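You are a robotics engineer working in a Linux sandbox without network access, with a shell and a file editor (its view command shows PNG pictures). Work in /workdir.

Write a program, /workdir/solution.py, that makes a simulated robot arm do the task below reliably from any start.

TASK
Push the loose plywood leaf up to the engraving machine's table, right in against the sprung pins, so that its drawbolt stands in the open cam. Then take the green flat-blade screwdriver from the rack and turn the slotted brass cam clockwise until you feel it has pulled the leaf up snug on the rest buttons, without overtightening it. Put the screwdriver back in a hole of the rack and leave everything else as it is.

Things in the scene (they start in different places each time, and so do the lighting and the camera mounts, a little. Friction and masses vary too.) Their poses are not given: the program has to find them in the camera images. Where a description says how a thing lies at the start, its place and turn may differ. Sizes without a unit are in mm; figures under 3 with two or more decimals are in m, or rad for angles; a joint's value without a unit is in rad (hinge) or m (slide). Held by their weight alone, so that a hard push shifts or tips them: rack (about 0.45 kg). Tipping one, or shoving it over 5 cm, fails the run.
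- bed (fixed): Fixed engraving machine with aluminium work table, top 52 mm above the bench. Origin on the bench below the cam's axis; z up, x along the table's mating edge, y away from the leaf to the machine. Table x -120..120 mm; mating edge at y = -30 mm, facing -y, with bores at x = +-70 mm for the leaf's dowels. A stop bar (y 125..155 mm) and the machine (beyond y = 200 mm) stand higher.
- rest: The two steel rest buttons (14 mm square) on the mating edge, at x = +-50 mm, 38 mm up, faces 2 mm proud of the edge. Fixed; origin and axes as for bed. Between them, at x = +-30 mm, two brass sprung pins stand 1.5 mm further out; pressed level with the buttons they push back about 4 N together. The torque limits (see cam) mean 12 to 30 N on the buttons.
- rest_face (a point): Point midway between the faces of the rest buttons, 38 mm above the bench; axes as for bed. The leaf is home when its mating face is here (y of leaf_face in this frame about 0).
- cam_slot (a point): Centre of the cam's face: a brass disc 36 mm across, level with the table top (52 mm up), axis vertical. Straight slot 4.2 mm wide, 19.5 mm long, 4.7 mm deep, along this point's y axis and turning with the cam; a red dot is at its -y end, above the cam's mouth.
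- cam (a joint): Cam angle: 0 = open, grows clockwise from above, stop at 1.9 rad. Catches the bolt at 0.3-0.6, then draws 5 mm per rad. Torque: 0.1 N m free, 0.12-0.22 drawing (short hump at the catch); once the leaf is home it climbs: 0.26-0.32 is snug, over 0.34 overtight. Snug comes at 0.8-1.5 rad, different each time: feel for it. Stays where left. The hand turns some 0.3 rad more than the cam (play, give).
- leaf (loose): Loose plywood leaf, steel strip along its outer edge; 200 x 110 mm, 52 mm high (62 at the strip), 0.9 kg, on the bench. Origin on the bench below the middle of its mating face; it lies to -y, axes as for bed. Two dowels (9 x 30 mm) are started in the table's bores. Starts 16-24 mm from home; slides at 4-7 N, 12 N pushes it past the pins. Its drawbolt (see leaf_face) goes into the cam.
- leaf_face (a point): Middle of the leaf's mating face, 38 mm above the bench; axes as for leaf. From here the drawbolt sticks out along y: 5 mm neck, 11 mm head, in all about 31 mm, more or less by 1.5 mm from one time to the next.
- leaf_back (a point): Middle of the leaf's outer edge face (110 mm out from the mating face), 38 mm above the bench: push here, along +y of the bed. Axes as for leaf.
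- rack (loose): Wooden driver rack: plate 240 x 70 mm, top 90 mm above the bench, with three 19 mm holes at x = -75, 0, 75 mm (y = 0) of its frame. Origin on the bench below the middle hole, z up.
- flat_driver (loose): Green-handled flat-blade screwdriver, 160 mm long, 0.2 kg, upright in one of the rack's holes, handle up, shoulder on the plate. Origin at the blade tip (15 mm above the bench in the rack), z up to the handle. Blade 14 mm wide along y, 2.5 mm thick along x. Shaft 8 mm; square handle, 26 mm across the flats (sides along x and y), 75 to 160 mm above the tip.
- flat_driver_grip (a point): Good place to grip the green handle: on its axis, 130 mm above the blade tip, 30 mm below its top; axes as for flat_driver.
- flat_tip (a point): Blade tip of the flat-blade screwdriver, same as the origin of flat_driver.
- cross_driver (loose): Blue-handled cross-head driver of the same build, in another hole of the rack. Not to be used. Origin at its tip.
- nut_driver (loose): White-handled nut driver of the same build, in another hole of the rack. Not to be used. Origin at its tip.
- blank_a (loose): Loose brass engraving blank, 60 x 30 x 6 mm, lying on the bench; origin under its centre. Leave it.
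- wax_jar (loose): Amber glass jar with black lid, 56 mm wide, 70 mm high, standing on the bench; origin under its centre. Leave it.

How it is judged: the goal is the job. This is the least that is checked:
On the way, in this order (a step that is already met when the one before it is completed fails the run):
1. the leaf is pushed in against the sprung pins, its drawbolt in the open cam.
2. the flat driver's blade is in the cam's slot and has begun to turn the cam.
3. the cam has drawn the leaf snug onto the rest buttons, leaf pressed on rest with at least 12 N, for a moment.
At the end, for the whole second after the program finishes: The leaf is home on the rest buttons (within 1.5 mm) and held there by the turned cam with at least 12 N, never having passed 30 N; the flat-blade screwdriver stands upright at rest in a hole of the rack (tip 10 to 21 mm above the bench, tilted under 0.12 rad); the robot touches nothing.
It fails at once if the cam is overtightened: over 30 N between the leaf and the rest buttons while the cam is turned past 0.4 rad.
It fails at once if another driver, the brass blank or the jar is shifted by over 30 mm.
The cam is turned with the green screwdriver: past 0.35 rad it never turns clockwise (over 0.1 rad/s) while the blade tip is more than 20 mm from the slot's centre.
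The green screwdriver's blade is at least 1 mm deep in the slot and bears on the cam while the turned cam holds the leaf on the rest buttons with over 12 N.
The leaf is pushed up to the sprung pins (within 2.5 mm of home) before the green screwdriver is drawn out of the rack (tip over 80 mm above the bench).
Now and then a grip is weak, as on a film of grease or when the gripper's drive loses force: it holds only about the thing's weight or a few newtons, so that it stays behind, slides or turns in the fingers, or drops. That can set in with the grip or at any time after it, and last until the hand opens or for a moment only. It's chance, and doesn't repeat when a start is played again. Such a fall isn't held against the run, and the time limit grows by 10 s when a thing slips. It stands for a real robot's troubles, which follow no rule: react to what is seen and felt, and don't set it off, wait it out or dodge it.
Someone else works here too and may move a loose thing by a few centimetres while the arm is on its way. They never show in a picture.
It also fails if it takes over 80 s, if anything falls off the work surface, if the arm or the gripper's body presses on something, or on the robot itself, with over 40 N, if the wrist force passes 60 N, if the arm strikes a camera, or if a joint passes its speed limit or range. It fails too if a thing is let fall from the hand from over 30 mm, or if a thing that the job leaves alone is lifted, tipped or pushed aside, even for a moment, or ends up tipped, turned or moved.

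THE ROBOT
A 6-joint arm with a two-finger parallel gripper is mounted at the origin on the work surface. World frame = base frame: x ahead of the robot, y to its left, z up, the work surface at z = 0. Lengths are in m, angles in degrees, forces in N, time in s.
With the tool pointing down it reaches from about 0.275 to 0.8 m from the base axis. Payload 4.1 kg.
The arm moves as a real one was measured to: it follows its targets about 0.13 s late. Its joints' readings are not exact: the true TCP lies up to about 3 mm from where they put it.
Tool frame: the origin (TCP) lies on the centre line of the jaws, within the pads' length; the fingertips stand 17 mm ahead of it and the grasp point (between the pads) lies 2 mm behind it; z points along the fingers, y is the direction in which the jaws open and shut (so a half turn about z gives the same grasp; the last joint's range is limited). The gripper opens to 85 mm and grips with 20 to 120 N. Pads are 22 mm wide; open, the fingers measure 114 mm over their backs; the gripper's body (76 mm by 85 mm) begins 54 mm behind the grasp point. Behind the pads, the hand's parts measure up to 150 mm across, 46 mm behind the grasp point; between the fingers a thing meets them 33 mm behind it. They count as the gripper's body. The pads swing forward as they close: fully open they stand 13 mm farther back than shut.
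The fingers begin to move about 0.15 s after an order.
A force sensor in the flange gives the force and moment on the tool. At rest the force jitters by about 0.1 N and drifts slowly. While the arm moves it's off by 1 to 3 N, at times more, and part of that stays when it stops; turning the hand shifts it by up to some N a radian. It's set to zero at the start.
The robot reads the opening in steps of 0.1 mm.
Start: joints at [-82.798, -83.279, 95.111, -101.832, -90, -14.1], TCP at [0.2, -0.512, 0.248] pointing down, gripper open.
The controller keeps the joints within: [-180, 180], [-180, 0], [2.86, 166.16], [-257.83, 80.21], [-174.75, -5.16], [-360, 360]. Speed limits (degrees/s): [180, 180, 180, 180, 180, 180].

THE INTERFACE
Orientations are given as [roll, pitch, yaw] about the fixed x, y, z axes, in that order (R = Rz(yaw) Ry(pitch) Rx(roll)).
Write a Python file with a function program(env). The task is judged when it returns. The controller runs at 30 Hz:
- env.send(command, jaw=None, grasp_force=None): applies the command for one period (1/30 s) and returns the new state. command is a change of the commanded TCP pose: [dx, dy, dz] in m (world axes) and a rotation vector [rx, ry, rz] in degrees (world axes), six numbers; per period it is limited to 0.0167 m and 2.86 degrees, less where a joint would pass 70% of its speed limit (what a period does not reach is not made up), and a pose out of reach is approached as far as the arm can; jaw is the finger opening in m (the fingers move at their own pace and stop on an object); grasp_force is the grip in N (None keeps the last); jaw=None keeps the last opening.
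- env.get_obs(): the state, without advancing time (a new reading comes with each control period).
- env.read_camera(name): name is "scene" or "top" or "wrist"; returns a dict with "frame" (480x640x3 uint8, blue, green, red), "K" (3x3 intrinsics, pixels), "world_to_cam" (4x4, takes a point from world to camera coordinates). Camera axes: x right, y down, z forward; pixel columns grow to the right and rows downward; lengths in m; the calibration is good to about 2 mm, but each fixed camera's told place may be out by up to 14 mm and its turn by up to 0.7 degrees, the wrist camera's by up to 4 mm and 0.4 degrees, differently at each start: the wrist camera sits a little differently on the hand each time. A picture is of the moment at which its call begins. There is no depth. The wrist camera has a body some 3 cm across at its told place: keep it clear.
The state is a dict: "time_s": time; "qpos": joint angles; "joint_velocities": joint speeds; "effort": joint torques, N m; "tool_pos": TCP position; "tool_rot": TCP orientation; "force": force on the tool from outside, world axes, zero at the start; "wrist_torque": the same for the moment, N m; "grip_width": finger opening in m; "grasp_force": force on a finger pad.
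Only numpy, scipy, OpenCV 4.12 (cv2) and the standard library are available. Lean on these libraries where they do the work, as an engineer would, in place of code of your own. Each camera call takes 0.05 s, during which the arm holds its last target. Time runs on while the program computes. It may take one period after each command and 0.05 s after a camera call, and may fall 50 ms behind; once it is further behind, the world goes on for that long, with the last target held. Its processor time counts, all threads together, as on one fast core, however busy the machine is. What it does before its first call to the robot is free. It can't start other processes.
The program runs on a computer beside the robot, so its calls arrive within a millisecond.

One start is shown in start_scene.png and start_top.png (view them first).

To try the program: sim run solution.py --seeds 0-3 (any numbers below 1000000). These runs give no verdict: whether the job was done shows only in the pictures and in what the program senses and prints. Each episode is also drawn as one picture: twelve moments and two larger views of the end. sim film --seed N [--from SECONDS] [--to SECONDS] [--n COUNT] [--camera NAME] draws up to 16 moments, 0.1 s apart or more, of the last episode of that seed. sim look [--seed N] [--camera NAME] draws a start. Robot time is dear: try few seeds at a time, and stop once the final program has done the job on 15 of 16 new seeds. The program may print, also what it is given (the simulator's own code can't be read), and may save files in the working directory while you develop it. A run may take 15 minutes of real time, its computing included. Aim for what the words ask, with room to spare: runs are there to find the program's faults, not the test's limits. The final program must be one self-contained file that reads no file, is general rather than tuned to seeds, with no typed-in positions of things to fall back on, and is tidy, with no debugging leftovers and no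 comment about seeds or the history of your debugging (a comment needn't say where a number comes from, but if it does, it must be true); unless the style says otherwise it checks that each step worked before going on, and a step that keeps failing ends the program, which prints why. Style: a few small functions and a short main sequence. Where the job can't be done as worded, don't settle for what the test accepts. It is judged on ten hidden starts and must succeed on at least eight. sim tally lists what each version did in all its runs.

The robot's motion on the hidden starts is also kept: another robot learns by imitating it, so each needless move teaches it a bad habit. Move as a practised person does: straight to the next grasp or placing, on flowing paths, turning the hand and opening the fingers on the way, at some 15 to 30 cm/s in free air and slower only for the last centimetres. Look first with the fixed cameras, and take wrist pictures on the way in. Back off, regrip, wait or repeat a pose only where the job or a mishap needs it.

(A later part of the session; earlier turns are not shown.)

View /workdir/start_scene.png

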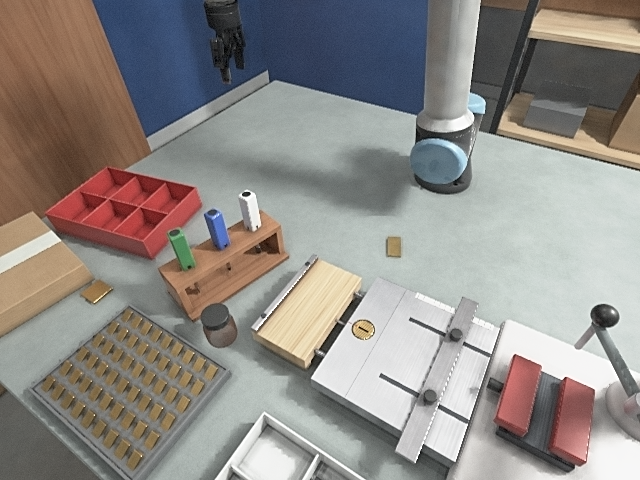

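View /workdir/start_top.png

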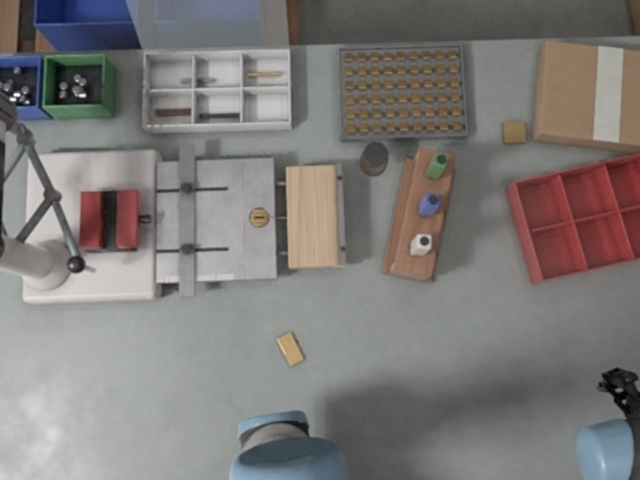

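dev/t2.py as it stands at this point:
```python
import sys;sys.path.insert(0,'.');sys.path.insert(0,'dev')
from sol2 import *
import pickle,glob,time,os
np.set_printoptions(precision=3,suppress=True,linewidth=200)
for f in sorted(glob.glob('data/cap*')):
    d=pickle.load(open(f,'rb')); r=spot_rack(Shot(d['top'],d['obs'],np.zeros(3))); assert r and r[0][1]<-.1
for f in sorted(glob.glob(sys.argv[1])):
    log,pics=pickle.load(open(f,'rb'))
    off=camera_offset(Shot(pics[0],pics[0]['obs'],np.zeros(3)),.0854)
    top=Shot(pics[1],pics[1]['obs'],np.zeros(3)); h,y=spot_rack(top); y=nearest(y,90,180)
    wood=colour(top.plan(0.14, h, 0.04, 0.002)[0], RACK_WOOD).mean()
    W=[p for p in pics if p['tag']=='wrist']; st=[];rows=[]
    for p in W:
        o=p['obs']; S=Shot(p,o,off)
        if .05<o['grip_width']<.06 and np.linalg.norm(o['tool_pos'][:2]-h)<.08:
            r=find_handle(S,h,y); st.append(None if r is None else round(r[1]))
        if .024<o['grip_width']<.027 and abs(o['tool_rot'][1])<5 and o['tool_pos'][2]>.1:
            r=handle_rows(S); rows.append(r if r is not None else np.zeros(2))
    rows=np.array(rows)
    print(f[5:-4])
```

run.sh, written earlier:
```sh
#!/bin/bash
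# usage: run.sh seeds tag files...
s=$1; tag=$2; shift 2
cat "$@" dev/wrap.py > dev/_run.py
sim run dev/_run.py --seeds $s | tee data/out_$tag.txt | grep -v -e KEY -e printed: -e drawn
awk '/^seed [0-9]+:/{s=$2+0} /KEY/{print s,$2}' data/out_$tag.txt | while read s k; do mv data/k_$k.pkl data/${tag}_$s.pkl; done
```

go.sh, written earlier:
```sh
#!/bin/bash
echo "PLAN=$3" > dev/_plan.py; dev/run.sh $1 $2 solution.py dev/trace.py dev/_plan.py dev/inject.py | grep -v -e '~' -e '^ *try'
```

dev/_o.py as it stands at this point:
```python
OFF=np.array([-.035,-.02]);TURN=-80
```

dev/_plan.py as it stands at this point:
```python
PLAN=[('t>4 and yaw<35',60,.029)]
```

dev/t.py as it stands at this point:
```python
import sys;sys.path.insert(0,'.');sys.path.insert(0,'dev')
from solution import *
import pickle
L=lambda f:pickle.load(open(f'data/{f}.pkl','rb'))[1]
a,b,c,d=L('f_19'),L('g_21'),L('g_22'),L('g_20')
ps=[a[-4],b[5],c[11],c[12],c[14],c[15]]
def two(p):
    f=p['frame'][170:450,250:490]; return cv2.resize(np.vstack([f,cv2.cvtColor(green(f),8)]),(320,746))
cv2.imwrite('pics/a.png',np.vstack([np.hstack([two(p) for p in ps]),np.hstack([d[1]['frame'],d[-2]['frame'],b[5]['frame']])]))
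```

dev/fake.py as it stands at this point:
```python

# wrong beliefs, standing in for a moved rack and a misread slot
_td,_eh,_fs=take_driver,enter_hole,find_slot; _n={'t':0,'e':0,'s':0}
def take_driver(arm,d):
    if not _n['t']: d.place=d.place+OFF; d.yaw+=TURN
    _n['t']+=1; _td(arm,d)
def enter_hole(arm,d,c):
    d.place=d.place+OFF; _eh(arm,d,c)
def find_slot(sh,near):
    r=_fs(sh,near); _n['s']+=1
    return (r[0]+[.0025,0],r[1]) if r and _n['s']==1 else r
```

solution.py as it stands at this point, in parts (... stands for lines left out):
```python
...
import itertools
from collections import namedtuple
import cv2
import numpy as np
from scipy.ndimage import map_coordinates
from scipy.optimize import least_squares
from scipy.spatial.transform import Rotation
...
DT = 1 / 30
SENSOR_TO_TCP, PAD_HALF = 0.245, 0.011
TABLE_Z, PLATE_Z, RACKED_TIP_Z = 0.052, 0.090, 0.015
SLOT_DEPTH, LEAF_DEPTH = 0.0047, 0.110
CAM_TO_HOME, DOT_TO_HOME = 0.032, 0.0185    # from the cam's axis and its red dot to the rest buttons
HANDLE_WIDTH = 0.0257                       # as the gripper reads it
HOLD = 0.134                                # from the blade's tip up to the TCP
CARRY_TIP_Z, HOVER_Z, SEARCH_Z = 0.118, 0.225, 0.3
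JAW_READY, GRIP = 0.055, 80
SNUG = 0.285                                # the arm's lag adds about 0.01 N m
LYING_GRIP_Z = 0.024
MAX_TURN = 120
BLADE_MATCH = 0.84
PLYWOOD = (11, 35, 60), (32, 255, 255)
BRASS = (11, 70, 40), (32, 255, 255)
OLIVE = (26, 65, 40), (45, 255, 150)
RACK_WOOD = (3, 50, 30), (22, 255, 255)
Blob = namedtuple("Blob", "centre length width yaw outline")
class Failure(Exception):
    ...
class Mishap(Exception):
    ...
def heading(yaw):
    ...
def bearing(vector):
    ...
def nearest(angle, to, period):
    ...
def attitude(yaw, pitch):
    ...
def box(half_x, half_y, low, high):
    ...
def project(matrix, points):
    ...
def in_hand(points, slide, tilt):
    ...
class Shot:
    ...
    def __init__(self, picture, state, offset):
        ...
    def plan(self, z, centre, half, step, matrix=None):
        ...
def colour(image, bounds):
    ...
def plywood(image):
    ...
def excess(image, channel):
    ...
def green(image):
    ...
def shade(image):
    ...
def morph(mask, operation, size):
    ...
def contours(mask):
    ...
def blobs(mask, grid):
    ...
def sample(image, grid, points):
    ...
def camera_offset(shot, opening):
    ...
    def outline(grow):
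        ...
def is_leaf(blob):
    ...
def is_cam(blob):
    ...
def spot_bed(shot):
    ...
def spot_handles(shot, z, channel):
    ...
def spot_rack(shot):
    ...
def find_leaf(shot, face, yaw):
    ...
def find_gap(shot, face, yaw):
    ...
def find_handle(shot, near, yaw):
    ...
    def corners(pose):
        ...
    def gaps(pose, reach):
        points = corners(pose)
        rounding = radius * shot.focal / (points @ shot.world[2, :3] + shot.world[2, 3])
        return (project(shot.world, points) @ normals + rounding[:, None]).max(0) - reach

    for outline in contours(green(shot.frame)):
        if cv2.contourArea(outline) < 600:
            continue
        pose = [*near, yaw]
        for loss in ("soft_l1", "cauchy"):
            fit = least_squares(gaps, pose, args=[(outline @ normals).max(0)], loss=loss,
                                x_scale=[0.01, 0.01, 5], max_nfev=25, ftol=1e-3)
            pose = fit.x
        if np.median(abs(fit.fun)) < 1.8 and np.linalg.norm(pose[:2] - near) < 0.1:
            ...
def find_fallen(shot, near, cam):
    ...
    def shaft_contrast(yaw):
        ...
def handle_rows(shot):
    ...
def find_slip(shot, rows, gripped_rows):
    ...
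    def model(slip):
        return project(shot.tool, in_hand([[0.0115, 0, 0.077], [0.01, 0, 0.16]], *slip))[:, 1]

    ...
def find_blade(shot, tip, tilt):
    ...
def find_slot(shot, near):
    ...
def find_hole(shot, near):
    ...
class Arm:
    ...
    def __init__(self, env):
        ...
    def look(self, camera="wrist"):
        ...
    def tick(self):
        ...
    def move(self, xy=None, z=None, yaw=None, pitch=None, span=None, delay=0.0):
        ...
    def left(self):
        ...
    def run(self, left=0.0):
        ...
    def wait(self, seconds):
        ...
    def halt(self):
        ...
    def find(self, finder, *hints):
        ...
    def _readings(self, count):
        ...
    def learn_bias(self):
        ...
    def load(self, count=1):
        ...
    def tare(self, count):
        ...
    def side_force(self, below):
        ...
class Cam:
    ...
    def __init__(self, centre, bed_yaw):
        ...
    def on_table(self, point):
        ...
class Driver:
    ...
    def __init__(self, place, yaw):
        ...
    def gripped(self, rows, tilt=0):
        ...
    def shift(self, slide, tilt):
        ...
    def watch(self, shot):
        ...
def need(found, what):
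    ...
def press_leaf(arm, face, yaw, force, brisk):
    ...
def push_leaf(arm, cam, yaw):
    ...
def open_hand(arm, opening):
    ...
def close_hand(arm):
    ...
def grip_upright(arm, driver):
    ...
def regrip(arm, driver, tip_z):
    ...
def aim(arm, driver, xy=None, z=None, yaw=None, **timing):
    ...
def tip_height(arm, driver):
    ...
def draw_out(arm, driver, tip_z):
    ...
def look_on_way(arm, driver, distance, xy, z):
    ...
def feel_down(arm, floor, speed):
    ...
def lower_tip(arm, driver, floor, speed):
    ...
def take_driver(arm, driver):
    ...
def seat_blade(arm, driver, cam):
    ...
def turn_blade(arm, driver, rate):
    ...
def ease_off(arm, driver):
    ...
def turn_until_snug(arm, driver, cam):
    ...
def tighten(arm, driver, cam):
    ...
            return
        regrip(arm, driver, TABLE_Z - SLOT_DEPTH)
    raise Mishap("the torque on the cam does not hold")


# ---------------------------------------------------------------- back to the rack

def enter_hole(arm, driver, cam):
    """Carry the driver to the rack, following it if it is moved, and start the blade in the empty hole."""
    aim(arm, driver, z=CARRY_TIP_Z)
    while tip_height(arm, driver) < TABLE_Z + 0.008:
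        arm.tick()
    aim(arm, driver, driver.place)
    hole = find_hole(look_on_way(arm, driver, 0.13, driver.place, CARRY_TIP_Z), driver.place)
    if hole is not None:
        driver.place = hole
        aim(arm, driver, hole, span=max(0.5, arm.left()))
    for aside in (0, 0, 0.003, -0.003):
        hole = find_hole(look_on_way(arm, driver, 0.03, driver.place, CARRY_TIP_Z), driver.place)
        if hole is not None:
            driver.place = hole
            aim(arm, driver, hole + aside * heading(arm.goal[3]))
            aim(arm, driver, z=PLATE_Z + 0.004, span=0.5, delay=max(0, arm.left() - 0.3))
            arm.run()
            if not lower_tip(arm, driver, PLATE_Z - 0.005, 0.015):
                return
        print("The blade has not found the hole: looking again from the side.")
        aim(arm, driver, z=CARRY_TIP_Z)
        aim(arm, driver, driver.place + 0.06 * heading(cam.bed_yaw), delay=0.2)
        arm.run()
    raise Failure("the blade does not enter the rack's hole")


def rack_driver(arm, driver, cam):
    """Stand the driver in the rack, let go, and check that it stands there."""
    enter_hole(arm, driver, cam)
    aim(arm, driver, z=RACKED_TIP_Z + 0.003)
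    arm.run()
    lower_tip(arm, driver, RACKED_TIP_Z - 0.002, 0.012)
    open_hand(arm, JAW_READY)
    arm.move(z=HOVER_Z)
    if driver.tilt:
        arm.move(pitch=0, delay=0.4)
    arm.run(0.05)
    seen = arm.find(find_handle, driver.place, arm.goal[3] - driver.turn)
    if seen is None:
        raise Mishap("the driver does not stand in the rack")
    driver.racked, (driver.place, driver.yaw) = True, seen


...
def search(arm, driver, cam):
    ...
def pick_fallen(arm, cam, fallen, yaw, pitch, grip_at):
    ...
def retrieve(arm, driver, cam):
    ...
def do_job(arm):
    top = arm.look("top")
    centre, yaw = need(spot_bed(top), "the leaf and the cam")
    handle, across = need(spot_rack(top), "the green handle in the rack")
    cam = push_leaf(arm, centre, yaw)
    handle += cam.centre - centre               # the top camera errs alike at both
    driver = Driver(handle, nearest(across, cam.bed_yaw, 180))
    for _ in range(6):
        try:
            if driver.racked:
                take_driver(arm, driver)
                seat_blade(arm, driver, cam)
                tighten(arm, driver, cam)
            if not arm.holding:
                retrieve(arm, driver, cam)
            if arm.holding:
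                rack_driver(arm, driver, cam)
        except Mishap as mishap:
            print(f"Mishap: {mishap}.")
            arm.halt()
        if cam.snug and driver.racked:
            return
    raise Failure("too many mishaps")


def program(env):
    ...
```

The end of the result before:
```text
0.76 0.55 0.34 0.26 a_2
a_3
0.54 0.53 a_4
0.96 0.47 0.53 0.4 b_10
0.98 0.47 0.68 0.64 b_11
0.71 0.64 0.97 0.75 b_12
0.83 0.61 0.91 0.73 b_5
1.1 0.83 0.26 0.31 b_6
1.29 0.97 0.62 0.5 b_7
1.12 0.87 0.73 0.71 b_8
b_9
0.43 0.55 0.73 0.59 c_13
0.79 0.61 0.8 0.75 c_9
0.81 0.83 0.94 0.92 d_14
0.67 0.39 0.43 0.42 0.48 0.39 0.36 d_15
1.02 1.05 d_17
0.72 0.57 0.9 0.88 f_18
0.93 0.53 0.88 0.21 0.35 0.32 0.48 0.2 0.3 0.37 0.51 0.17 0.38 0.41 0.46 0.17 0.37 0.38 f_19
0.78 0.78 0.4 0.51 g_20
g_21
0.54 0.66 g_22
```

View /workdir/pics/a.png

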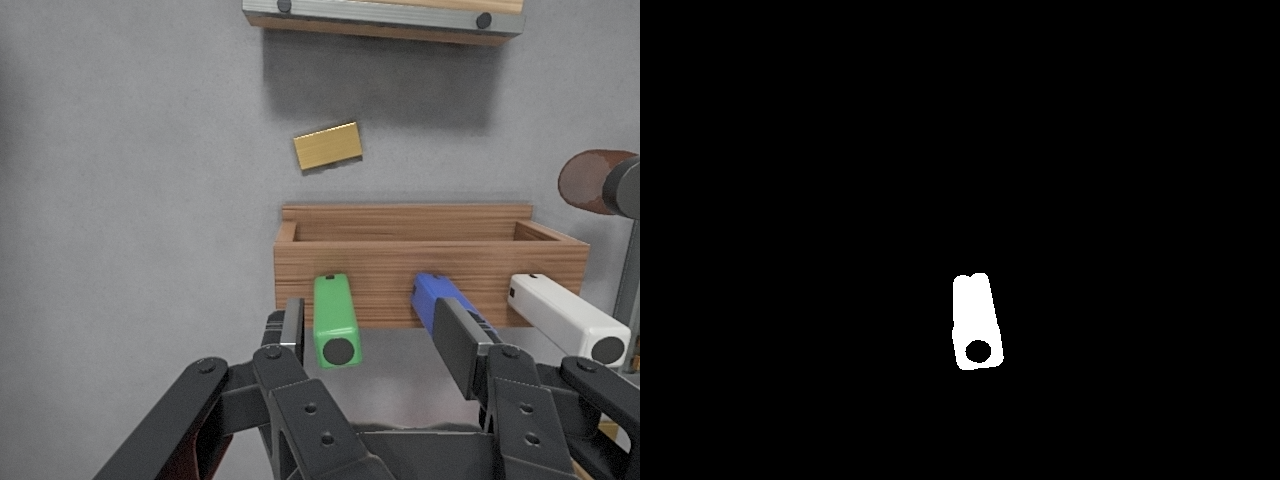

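```bash
cd /workdir; sed -i 's/0.155), 0.0043,/0.155), 0.0047,/; s/fit.fun)) < 1.2/fit.fun)) < 1.8/' solution.py
sed 's/        if np.median(abs(fit.fun)) < 1.8/        print(round(np.median(abs(fit.fun)),2),end=" ")\n&/' solution.py > dev/sol2.py; python3 dev/t2.py 'data/[a-dfg]_*.pkl' | tr ' ' '\n' | grep '^[0-9]' | sort -n | tail -4
python3 - <<'E'
import sys;sys.path.insert(0,'dev')
from sol2 import *
import pickle
for s in (14,15,17):
    pics=pickle.load(open(f'data/d_{s}.pkl','rb'))[1]
    for p in pics[6:]:
        if p['tag']=='wrist' and p['obs']['grip_width']>.04: print(round(p['obs']['time_s']),find_handle(Shot(p,p['obs'],np.zeros(3)),p['obs']['tool_pos'][:2],90) is not None,end=' | ')
    print()
E
echo "OFF=np.array([-.035,-.02]);TURN=-80" > dev/_o.py; dev/run.sh 19 f solution.py dev/trace.py dev/_o.py dev/fake.py | grep -v blade
dev/go.sh 21 g "[('t>1.2',2,.027)]"; dev/go.sh 22 g "[('t>4 and yaw<35',60,.029)]"
```

```text
1.03
1.03
1.06
1.11
4.37 21 False | 9.06 23 False | 7.16 37 False | 0.53 56 True | 0.5 56 True | 
3.28 13 False | 9.35 14 False | 6.74 27 False | 0.48 44 True | 0.38 44 True | 0.43 44 True | 0.24 59 True | 0.23 59 True | 
5.63 13 False | 
seed 19: ran (36.68 s)
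  peaks (forces smoothed over 0.04 s; joint_speed as a share of its limit): {'wrist_N': 17.43, 'joint_speed': 0.45}
      find_gap 0.000300000000000019
      find_handle (array([ 0.5363, -0.2877]), np.float64(0.7554904592802529))
      find_handle (array([ 0.5384, -0.2834]), np.float64(5.899547989513152))
      find_hole None
      find_hole [ 0.5369 -0.2824]
      lower_tip (False, np.float64(0.0853))
      lower_tip (True, np.float64(0.0153))
      find_handle (array([ 0.5369, -0.2836]), np.float64(-18.40721083802488))
      find_handle (array([ 0.5374, -0.2837]), np.float64(-19.352330602257574))
      find_handle (array([ 0.5377, -0.284 ]), np.float64(-20.05559889626482))
      find_slot (array([0.5305, 0.0812]), np.float32(79.66886))
      lower_tip (True, np.float64(0.0519))
      find_slot (array([0.5305, 0.0787]), np.float32(78.86739))
      lower_tip (True, np.float64(0.0472))
      turn_until_snug (True, 89, np.float64(0.288))
      find_hole None
      find_hole [ 0.5367 -0.2835]
      lower_tip (False, np.float64(0.0853))
      lower_tip (True, np.float64(0.0152))
      find_handle (array([ 0.5356, -0.2837]), np.float64(1.1630799232984685))
1 run
seed 21: ran (26.75 s)
  peaks (forces smoothed over 0.04 s; joint_speed as a share of its limit): {'wrist_N': 16.3, 'joint_speed': 0.22}
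    INJECT t>1.2 2 0.027
      find_gap 0.00070000000000002
      find_handle (array([ 0.6014, -0.347 ]), np.float64(72.84163267985983))
      find_handle (array([ 0.6007, -0.3471]), np.float64(71.5755443215694))
      find_blade (0.42, array([-0.0042,  0.0038,  0.134 ]), 90)
    inject at 10.6667
      find_slip [ 0.0185 -0.6634]
      find_blade (0.96, array([0.0004, 0.0002, 0.1525]), 0)
      find_slot (array([0.5799, 0.1448]), np.float32(77.899605))
      lower_tip (True, np.float64(0.0523))
    The blade missed the slot: looking again.
      find_blade (0.61, array([-0.0008, -0.0002,  0.1525]), 0)
      find_slot (array([0.58  , 0.1449]), np.float32(77.415306))
      lower_tip (True, np.float64(0.0523))
    The blade missed the slot: looking again.
      find_blade (0.58, array([-0.001 ,  0.    ,  0.1525]), 0)
      find_slot (array([0.58  , 0.1447]), np.float32(78.02092))
      lower_tip (True, np.float64(0.0523))
    The blade missed the slot: looking again.
      find_blade (0.62, array([-0.0008,  0.    ,  0.1525]), 0)
      find_slot (array([0.58  , 0.1448]), np.float32(77.38612))
      lower_tip (True, np.float64(0.0522))
    The blade missed the slot: looking again.
      find_blade (0.58, array([-0.001 , -0.0002,  0.1525]), 0)
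    Mishap: the blade does not enter the slot.
      find_blade (0.96, array([0.0002, 0.0002, 0.1525]), 0)
      find_hole None
      find_blade (0.9, array([0.0006, 0.    , 0.1525]), 0)
      find_hole None
    The blade has not found the hole: looking again from the side.
      find_blade (0.92, array([0.0002, 0.0002, 0.1525]), 0)
      find_hole None
    The blade has not found the hole: looking again from the side.
      find_blade (0.95, array([0.0004, 0.    , 0.1525]), 0)
      find_hole None
    The blade has not found the hole: looking again from the side.
      find_blade (0.95, array([0.0004, 0.    , 0.1525]), 0)
      find_hole None
    The blade has not found the hole: looking again from the side.
    Stopped: the blade does not enter the rack's hole.
1 run
seed 22: ran (29.32 s)
  peaks (forces smoothed over 0.04 s; joint_speed as a share of its limit): {'wrist_N': 15.12, 'joint_speed': 0.26}
    INJECT t>4 and yaw<35 60 0.029
      find_gap 0.0005000000000000178
      find_handle (array([ 0.3765, -0.2722]), np.float64(73.90121395392187))
      find_handle (array([ 0.3762, -0.272 ]), np.float64(74.77327473943369))
      find_blade (0.32, array([-0.005,  0.004,  0.134]), 0)
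      find_blade (0.95, array([-0.0002,  0.0002,  0.134 ]), 0)
      find_slot (array([0.5537, 0.1552]), np.float32(-85.91198))
      lower_tip (True, np.float64(0.0477))
    inject at 16.1167
      turn_until_snug (False, 67, np.float64(0.118))
    The grip is weak: taking a fresh one.
      find_blade (0.13, array([0.0048, 0.003 , 0.134 ]), 90)
      turn_until_snug (True, 77, np.float64(0.286))
      find_blade (0.16, array([0.003, 0.004, 0.134]), 90)
      find_blade (0.8, array([0.0002, 0.0006, 0.134 ]), 0)
      find_hole None
      find_blade (0.37, array([0.0048, 0.0006, 0.134 ]), 0)
      find_hole None
    The blade has not found the hole: looking again from the side.
      find_blade (0.74, array([0.005, 0.004, 0.134]), 90)
      find_hole [ 0.3777 -0.2715]
      lower_tip (False, np.float64(0.0853))
      lower_tip (True, np.float64(0.015))
      find_handle (array([ 0.3783, -0.2714]), np.float64(24.425742979316766))
1 run
```

```bash
cd /workdir; sed 's/    return hole if best >.*/    return hole, best/' solution.py > dev/sol2.py; cat > dev/t.py <<'E'
import sys;sys.path.insert(0,'.');sys.path.insert(0,'dev')
from sol2 import *
import pickle
np.set_printoptions(precision=4,suppress=True,linewidth=200)
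R=[]
for f,h,idx in (('g_21',(.6007,-.3471),(13,14,15,16)),('g_22',(.3762,-.272),(12,13,14,15)),('f_19',(.537,-.2835),(9,10,-6,-5))):
    log,pics=pickle.load(open(f'data/{f}.pkl','rb')); off=camera_offset(Shot(pics[0],pics[0]['obs'],np.zeros(3)),.0854); r=[]
    for i in idx:
        S=Shot(pics[i],pics[i]['obs'],off); im,_=S.plan(PLATE_Z,h,.06,.0005); print(f,i,find_hole(S,np.array(h)))
        r.append(np.hstack([im,cv2.cvtColor(colour(im,RACK_WOOD),8)]))
    R.append(np.hstack(r))
    if f=='g_21':
        X=np.hstack([cv2.resize(pics[i]['frame'][150:430,260:470],(384,512)) for i in (6,8,9,10,11)])
        for l in log:
            if 12<l['time_s']<13.6: print(round(l['time_s'],2),l['tool_pos'],l['force'].round(1),l['wrist_torque'].round(2))
cv2.imwrite('pics/a.png',np.vstack(R+[X]))
E
python3 dev/t.py
```

View /workdir/pics/a.png

```text
g_21 13 (array([ 0.5337, -0.3111]), 0.3123345673084259)
g_21 14 (array([ 0.5527, -0.3576]), 0.2696619927883148)
g_21 15 (array([ 0.6352, -0.3076]), 0.33392196893692017)
g_21 16 (array([ 0.5537, -0.3656]), 0.35186290740966797)
12.03 [ 0.5866 -0.0171  0.2519] [-2.1  1.9 -0.3] [ 0.04 -0.01 -0.01]
12.07 [ 0.5862 -0.0079  0.2519] [-2.   1.1 -0.3] [ 0.06 -0.06 -0.03]
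12.1 [0.5857 0.0012 0.2519] [-1.6 -1.   0.2] [ 0.06 -0.05 -0.01]
12.13 [0.5853 0.0101 0.2518] [-1.2 -0.9 -1.6] [ 0.05 -0.04 -0.02]
12.17 [0.5849 0.0188 0.2518] [-2.3 -0.4 -2.4] [ 0.07 -0.03 -0.  ]
12.2 [0.5846 0.0274 0.2518] [-2.7  0.5 -2.9] [ 0.07 -0.05 -0.03]
12.23 [0.5842 0.0357 0.2518] [-2.1  0.2 -0.4] [ 0.04 -0.01 -0.02]
12.27 [0.5838 0.0438 0.2517] [-3.  -0.4 -2. ] [ 0.09 -0.04 -0.01]
12.3 [0.5835 0.0517 0.2514] [-0.9 -1.2 -2.1] [ 0.08 -0.04  0.  ]
12.33 [0.5831 0.0593 0.2511] [-1.4 -1.4 -2.2] [ 0.09 -0.04 -0.01]
12.37 [0.5828 0.0666 0.2507] [-1.8 -1.  -2. ] [ 0.08 -0.06 -0.03]
12.4 [0.5824 0.0737 0.2501] [-1.  -0.8 -1.7] [ 0.08 -0.05 -0.04]
12.43 [0.5821 0.0805 0.2495] [-0.4 -2.1 -1.8] [ 0.08 -0.01  0.01]
12.47 [0.5818 0.0871 0.2487] [-1.7 -0.2 -1.9] [ 0.06 -0.02 -0.03]
12.5 [0.5815 0.0933 0.2479] [-2.9 -1.6 -1.3] [ 0.07 -0.01 -0.  ]
12.58 [0.5809 0.1061 0.2458] [-1.6  0.4 -1.2] [ 0.27  0.02 -0.01]
12.62 [0.5807 0.1095 0.2452] [-3.4 -1.6 -1.9] [ 0.01 -0.06 -0.04]
12.65 [0.5805 0.1129 0.2447] [-2.4 -2.5 -2.9] [-0.01 -0.05 -0.02]
12.68 [0.5804 0.1165 0.2442] [-3.   0.3 -1.7] [ 0.01 -0.05 -0.02]
12.72 [0.5803 0.1201 0.2439] [-1.4  0.2 -2. ] [ 0.03 -0.02 -0.02]
12.75 [0.5801 0.1236 0.2437] [-1.3 -0.  -2. ] [ 0.08 -0.04  0.  ]
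12.78 [0.58   0.1268 0.2436] [-1.   1.4 -1.8] [ 0.06 -0.03 -0.04]
12.82 [0.5799 0.1298 0.2435] [-0.2  1.  -1.6] [ 0.07 -0.01 -0.01]
12.85 [0.5798 0.1324 0.2431] [-0.9 -0.3 -0.3] [ 0.07 -0.04 -0.02]
12.88 [0.5797 0.1348 0.2422] [-1.5 -1.3 -0.9] [ 0.06 -0.05 -0.03]
12.92 [0.5796 0.1368 0.2407] [-0.6 -0.1 -1.4] [ 0.04  0.   -0.03]
12.95 [0.5795 0.1385 0.2386] [-2.5  0.5  0.2] [ 0.04 -0.03 -0.04]
12.98 [0.5794 0.1399 0.236 ] [-1.  -0.5 -1. ] [ 0.07 -0.02 -0.01]
13.02 [0.5794 0.1409 0.233 ] [-0.6 -0.7 -1.3] [0.04 0.01 0.  ]
13.05 [0.5793 0.1416 0.2299] [-2.4 -0.5 -1.5] [ 0.03 -0.03 -0.04]
13.08 [0.5792 0.1421 0.2267] [-0.7  0.4 -1. ] [ 0.02 -0.   -0.01]
13.12 [0.5792 0.1423 0.2236] [-2.2  0.1 -0.9] [-0.01 -0.   -0.03]
13.15 [0.5792 0.1425 0.2207] [-1.3  0.1 -1.5] [-0.03 -0.03 -0.04]
13.18 [0.5791 0.1426 0.218 ] [-1.5 -0.5 -2.2] [-0.01 -0.03 -0.02]
13.22 [0.5791 0.1426 0.2155] [-2.1 -1.1 -0.9] [-0.03 -0.01 -0.03]
13.25 [0.5791 0.1426 0.2133] [-2.6 -0.3 -1.5] [-0.03 -0.03 -0.05]
13.28 [0.5791 0.1426 0.2115] [-2.4 -0.3 -1.3] [-0.04 -0.03 -0.05]
13.32 [0.5791 0.1426 0.21  ] [-1.2 -0.5 -2.5] [-0.03 -0.02 -0.03]
13.35 [0.5791 0.1426 0.209 ] [-0.6 -0.3 -2.1] [-0.04 -0.   -0.02]
13.38 [0.5791 0.1426 0.2082] [-1.2  0.3 -1.9] [-0.04 -0.01 -0.03]
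13.42 [0.5791 0.1426 0.2078] [-1.1  0.7 -1.9] [-0.04 -0.01 -0.04]
13.45 [0.5791 0.1426 0.2076] [-1.2  0.5 -1.3] [-0.05 -0.01 -0.04]
13.48 [0.5791 0.1426 0.2073] [-1.5  0.1 -1.9] [-0.02 -0.03 -0.03]
13.52 [0.5791 0.1427 0.2071] [-1.4 -0.4 -1.9] [-0.03 -0.   -0.02]
13.55 [0.5791 0.1426 0.2069] [-1.2 -0.9 -1.2] [-0.04  0.   -0.  ]
13.58 [0.5791 0.1426 0.2066] [-0.7 -0.5 -0.8] [-0.03  0.02 -0.01]
g_22 12 (array([ 0.4027, -0.2615]), 0.3132941722869873)
g_22 13 (array([ 0.4287, -0.2825]), 0.29778701066970825)
g_22 14 (array([ 0.3777, -0.272 ]), 0.7960957288742065)
g_22 15 (array([ 0.3427, -0.2665]), 0.25432002544403076)
f_19 9 (array([ 0.589, -0.289]), 0.23396539688110352)
f_19 10 (array([ 0.537 , -0.2825]), 0.5549253225326538)
f_19 -6 (array([ 0.536, -0.286]), 0.3678564429283142)
f_19 -5 (array([ 0.537 , -0.2835]), 0.5035165548324585)
```

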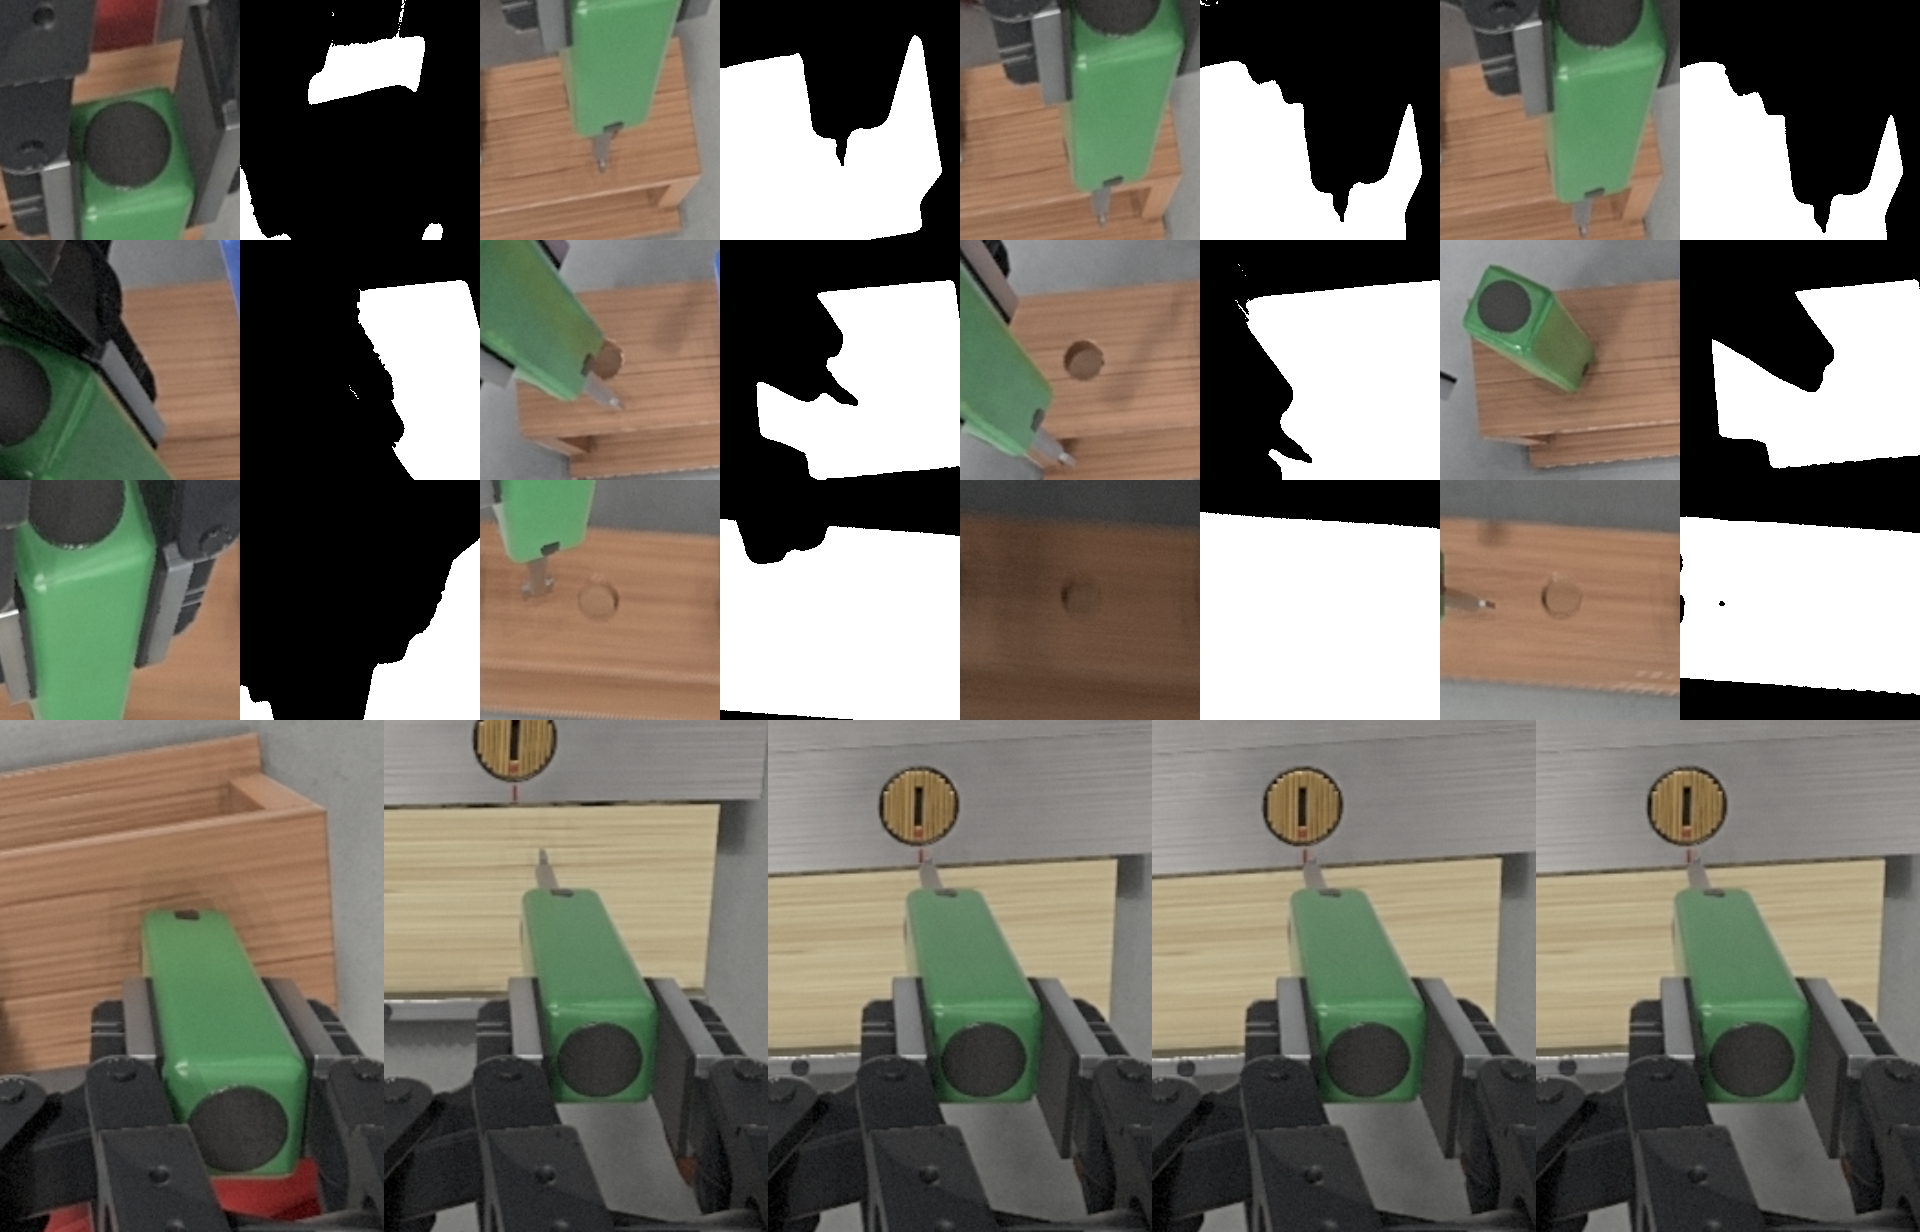

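```bash
cd /workdir; cat > dev/t.py <<'E'
import sys;sys.path.insert(0,'.');sys.path.insert(0,'dev')
from solution import *
import pickle
np.set_printoptions(precision=4,suppress=True,linewidth=200)
log,pics=pickle.load(open(f'data/g_21.pkl','rb')); off=camera_offset(Shot(pics[0],pics[0]['obs'],np.zeros(3)),.0854); print(off)
for i in (6,7,8,9,10):
    S=Shot(pics[i],pics[i]['obs'],off); print(handle_rows(S),pics[i]['obs']['grip_width'])
for sl in (0,.0185,.0235):
    print(sl,project(S.tool,in_hand([[.0115,0,.077],[.01,0,.16],[0,-.01,.16],[0,.01,.16],[-.01,0,.16]],sl,0)).ravel())
for i in (6,9):
    f=pics[i]['frame']; e=excess(f,1); 
    print(i,[(r,round(float(e[r,int(392+(r-350)*.3)]),2)) for r in range(315,400,2)])
E
python3 dev/t.py
```

```text
[ 0.0013 -0.0005 -0.001 ]
[255. 351.] 0.02516
[255. 351.] 0.02516
[243. 316.] 0.024272
[243. 316.] 0.024272
[243. 316.] 0.024272
0 [358.6734 295.0663 387.8006 400.5826 358.4873 374.7999 420.8766 374.8568 391.6601 347.7208]
0.0185 [355.1287 281.6425 378.4057 365.6246 352.7691 342.4837 406.8887 342.5313 381.3152 318.3403]
0.0235 [354.2681 278.3833 376.2706 357.6799 351.4749 335.1692 403.7227 335.2147 378.9837 311.7186]
6 [(315, 0.27), (317, 0.27), (319, 0.27), (321, 0.27), (323, 0.27), (325, 0.28), (327, 0.27), (329, 0.28), (331, 0.28), (333, 0.29), (335, 0.28), (337, 0.25), (339, 0.26), (341, 0.26), (343, 0.26), (345, 0.27), (347, 0.25), (349, 0.2), (351, 0.12), (353, 0.01), (355, 0.0), (357, 0.0), (359, 0.0), (361, 0.0), (363, 0.0), (365, 0.0), (367, 0.0), (369, 0.0), (371, 0.0), (373, 0.0), (375, 0.0), (377, 0.0), (379, 0.0), (381, 0.0), (383, 0.0), (385, 0.0), (387, 0.0), (389, 0.0), (391, 0.08), (393, 0.16), (395, 0.23), (397, 0.19), (399, 0.0)]
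9 [(315, 0.2), (317, 0.1), (319, 0.0), (321, 0.0), (323, 0.0), (325, 0.0), (327, 0.0), (329, 0.0), (331, 0.0), (333, 0.0), (335, 0.0), (337, 0.0), (339, 0.0), (341, 0.0), (343, 0.0), (345, 0.0), (347, 0.01), (349, 0.07), (351, 0.18), (353, 0.21), (355, 0.25), (357, 0.23), (359, 0.1), (361, 0.02), (363, 0.01), (365, 0.0), (367, 0.0), (369, 0.0), (371, 0.0), (373, 0.0), (375, 0.0), (377, 0.0), (379, 0.01), (381, 0.01), (383, 0.01), (385, 0.01), (387, 0.01), (389, 0.01), (391, 0.01), (393, 0.01), (395, 0.0), (397, 0.0), (399, 0.0)]
```

```bash
cd /workdir; python3 - <<'E'
exec(open('dev/ed.py').read())
sub("[[0.0115, 0, 0.077], [0.01, 0, 0.16]]","[[-0.0115, 0, 0.077], [-0.0095, 0, 0.16]]")
sub('''    aim(arm, driver, driver.place)
    hole = find_hole(look_on''','''    way = driver.place - arm.goal[:2]
    in_view = nearest(bearing(way), arm.goal[3] - 90, 360) + 100        # or the handle would hide the hole
    aim(arm, driver, driver.place, yaw=min(arm.goal[3], in_view) if np.linalg.norm(way) > 0.12 else None)
    hole = find_hole(look_on''')
sub("        aim(arm, driver, driver.place + 0.06 * heading(cam.bed_yaw), delay=0.2)\n","        aim(arm, driver, driver.place - 0.02 * heading(arm.goal[3]) + 0.02 * heading(arm.goal[3] + 90), delay=0.2)\n")
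sub("enter_hole(arm, driver, cam)","enter_hole(arm, driver)"); sub("rack_driver(arm, driver, cam)","rack_driver(arm, driver)")
sub("        hole = find_hole(look_on_way(arm, driver, 0.03, driver.place, CARRY_TIP_Z), driver.place)\n","        hole = find_hole(look_on_way(arm, driver, 0.03, driver.place, CARRY_TIP_Z), driver.place)\n        if hole is None:\n            hole = arm.find(find_hole, driver.place)\n")
save()
E
sed -i 's/def enter_hole(arm,d,c)/def enter_hole(arm,d)/; s/_eh(arm,d,c)/_eh(arm,d)/' dev/fake.py
dev/go.sh 21 g "[('t>1.2',2,.027)]" | grep -v blade;  dev/go.sh 22 g "[('t>7 and y<.1 and z>.24',2,.027)]"| grep -v blade; dev/go.sh 23 g "[('t>2.1',12,.03)]"| grep -v blade; dev/go.sh 24 g "[('t>6 and z>.2',12,.03)]"| grep -v blade
```

```text
seed 21: ran (25.23 s)
  peaks (forces smoothed over 0.04 s; joint_speed as a share of its limit): {'wrist_N': 16.3, 'joint_speed': 0.22}
    INJECT t>1.2 2 0.027
      find_gap 0.00070000000000002
      find_handle (array([ 0.6014, -0.347 ]), np.float64(72.84163267985983))
      find_handle (array([ 0.6007, -0.3471]), np.float64(71.5755443215694))
    inject at 10.6667
      find_slip [ 0.0225 -0.2659]
      find_slot (array([0.5799, 0.1448]), np.float32(77.899605))
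      lower_tip (True, np.float64(0.0483))
      turn_until_snug (True, 83, np.float64(0.283))
      find_hole [ 0.6017 -0.3476]
      find_hole [ 0.6012 -0.3466]
      lower_tip (False, np.float64(0.0852))
      lower_tip (True, np.float64(0.0164))
      find_handle (array([ 0.6005, -0.3465]), np.float64(6.848177363773139))
1 run
seed 22: ran (25.33 s)
  peaks (forces smoothed over 0.04 s; joint_speed as a share of its limit): {'wrist_N': 15.12, 'joint_speed': 0.26}
    INJECT t>7 and y<.1 and z>.24 2 0.027
      find_gap 0.0005000000000000178
      find_handle (array([ 0.3765, -0.2722]), np.float64(73.90121395392187))
      find_handle (array([ 0.3762, -0.272 ]), np.float64(74.77327473943369))
      find_slot (array([0.5537, 0.1552]), np.float32(-85.91198))
      lower_tip (True, np.float64(0.0477))
      turn_until_snug (True, 77, np.float64(0.285))
    inject at 19.0333
      find_slip [0.0205 0.1367]
      find_hole [ 0.3787 -0.2725]
      find_hole [ 0.3772 -0.273 ]
      lower_tip (False, np.float64(0.0853))
      lower_tip (True, np.float64(0.0145))
      find_handle (array([ 0.3774, -0.2725]), np.float64(-12.86346434118228))
1 run
seed 23: ran (72.78 s, 0.07 s of it while the program computed)
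  peaks (forces smoothed over 0.04 s; joint_speed as a share of its limit): {'wrist_N': 16.97, 'joint_speed': 0.5}
    INJECT t>2.1 12 0.03
      find_gap 0.0005000000000000178
      find_handle (array([ 0.5609, -0.2363]), np.float64(92.93629319174204))
      find_handle (array([ 0.5606, -0.236 ]), np.float64(94.40241646737536))
    inject at 11.3667
    Mishap: the handle is no longer where the fingers held it.
    Mishap: the driver fell out of the fingers.
      find_handle None
      find_hole [ 0.5601 -0.2365]
      find_hole [ 0.5596 -0.2365]
      lower_tip (False, np.float64(0.0855))
      lower_tip (False, np.float64(0.0132))
      find_handle (array([ 0.5601, -0.2357]), np.float64(95.23703513790042))
      find_handle (array([ 0.5601, -0.2358]), np.float64(94.28167944613804))
      find_handle (array([ 0.56  , -0.2357]), np.float64(94.36360869098746))
      find_hole [ 0.5605 -0.2357]
      find_hole [ 0.5605 -0.2352]
      lower_tip (False, np.float64(0.0852))
      lower_tip (True, np.float64(0.0152))
      find_handle (array([ 0.5606, -0.2351]), np.float64(-79.40689725705491))
      find_handle (array([ 0.5604, -0.2345]), np.float64(-79.24301727721847))
      find_handle (array([ 0.5603, -0.2342]), np.float64(-78.48894044167393))
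      find_slot (array([0.5595, 0.1899]), np.float32(79.26053))
      lower_tip (True, np.float64(0.0474))
      turn_until_snug (True, 76, np.float64(0.323))
      find_hole [ 0.5603 -0.2357]
      find_hole [ 0.5603 -0.2357]
      lower_tip (False, np.float64(0.0852))
      lower_tip (True, np.float64(0.0152))
      find_handle (array([ 0.5603, -0.2356]), np.float64(10.293245789669477))
1 run
seed 24: ran (50.25 s)
  peaks (forces smoothed over 0.04 s; joint_speed as a share of its limit): {'wrist_N': 18.0, 'joint_speed': 0.5}
    INJECT t>6 and z>.2 12 0.03
      find_gap 0.0009000000000000223
      find_handle (array([ 0.5255, -0.2223]), np.float64(71.94796169846933))
      find_handle (array([ 0.5252, -0.2224]), np.float64(69.77025528404053))
      find_slot (array([0.4663, 0.2033]), np.float32(88.6815))
      lower_tip (True, np.float64(0.0473))
      turn_until_snug (True, 86, np.float64(0.296))
    inject at 18.4667
    Mishap: the driver fell out of the fingers.
      find_handle None
      find_hole None
      find_hole None
      find_hole None
      find_hole None
      find_hole [ 0.5237 -0.2209]
      lower_tip (False, np.float64(0.0852))
      lower_tip (False, np.float64(0.0133))
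      find_handle (array([ 0.5242, -0.22  ]), np.float64(69.49750830992994))
1 run
```

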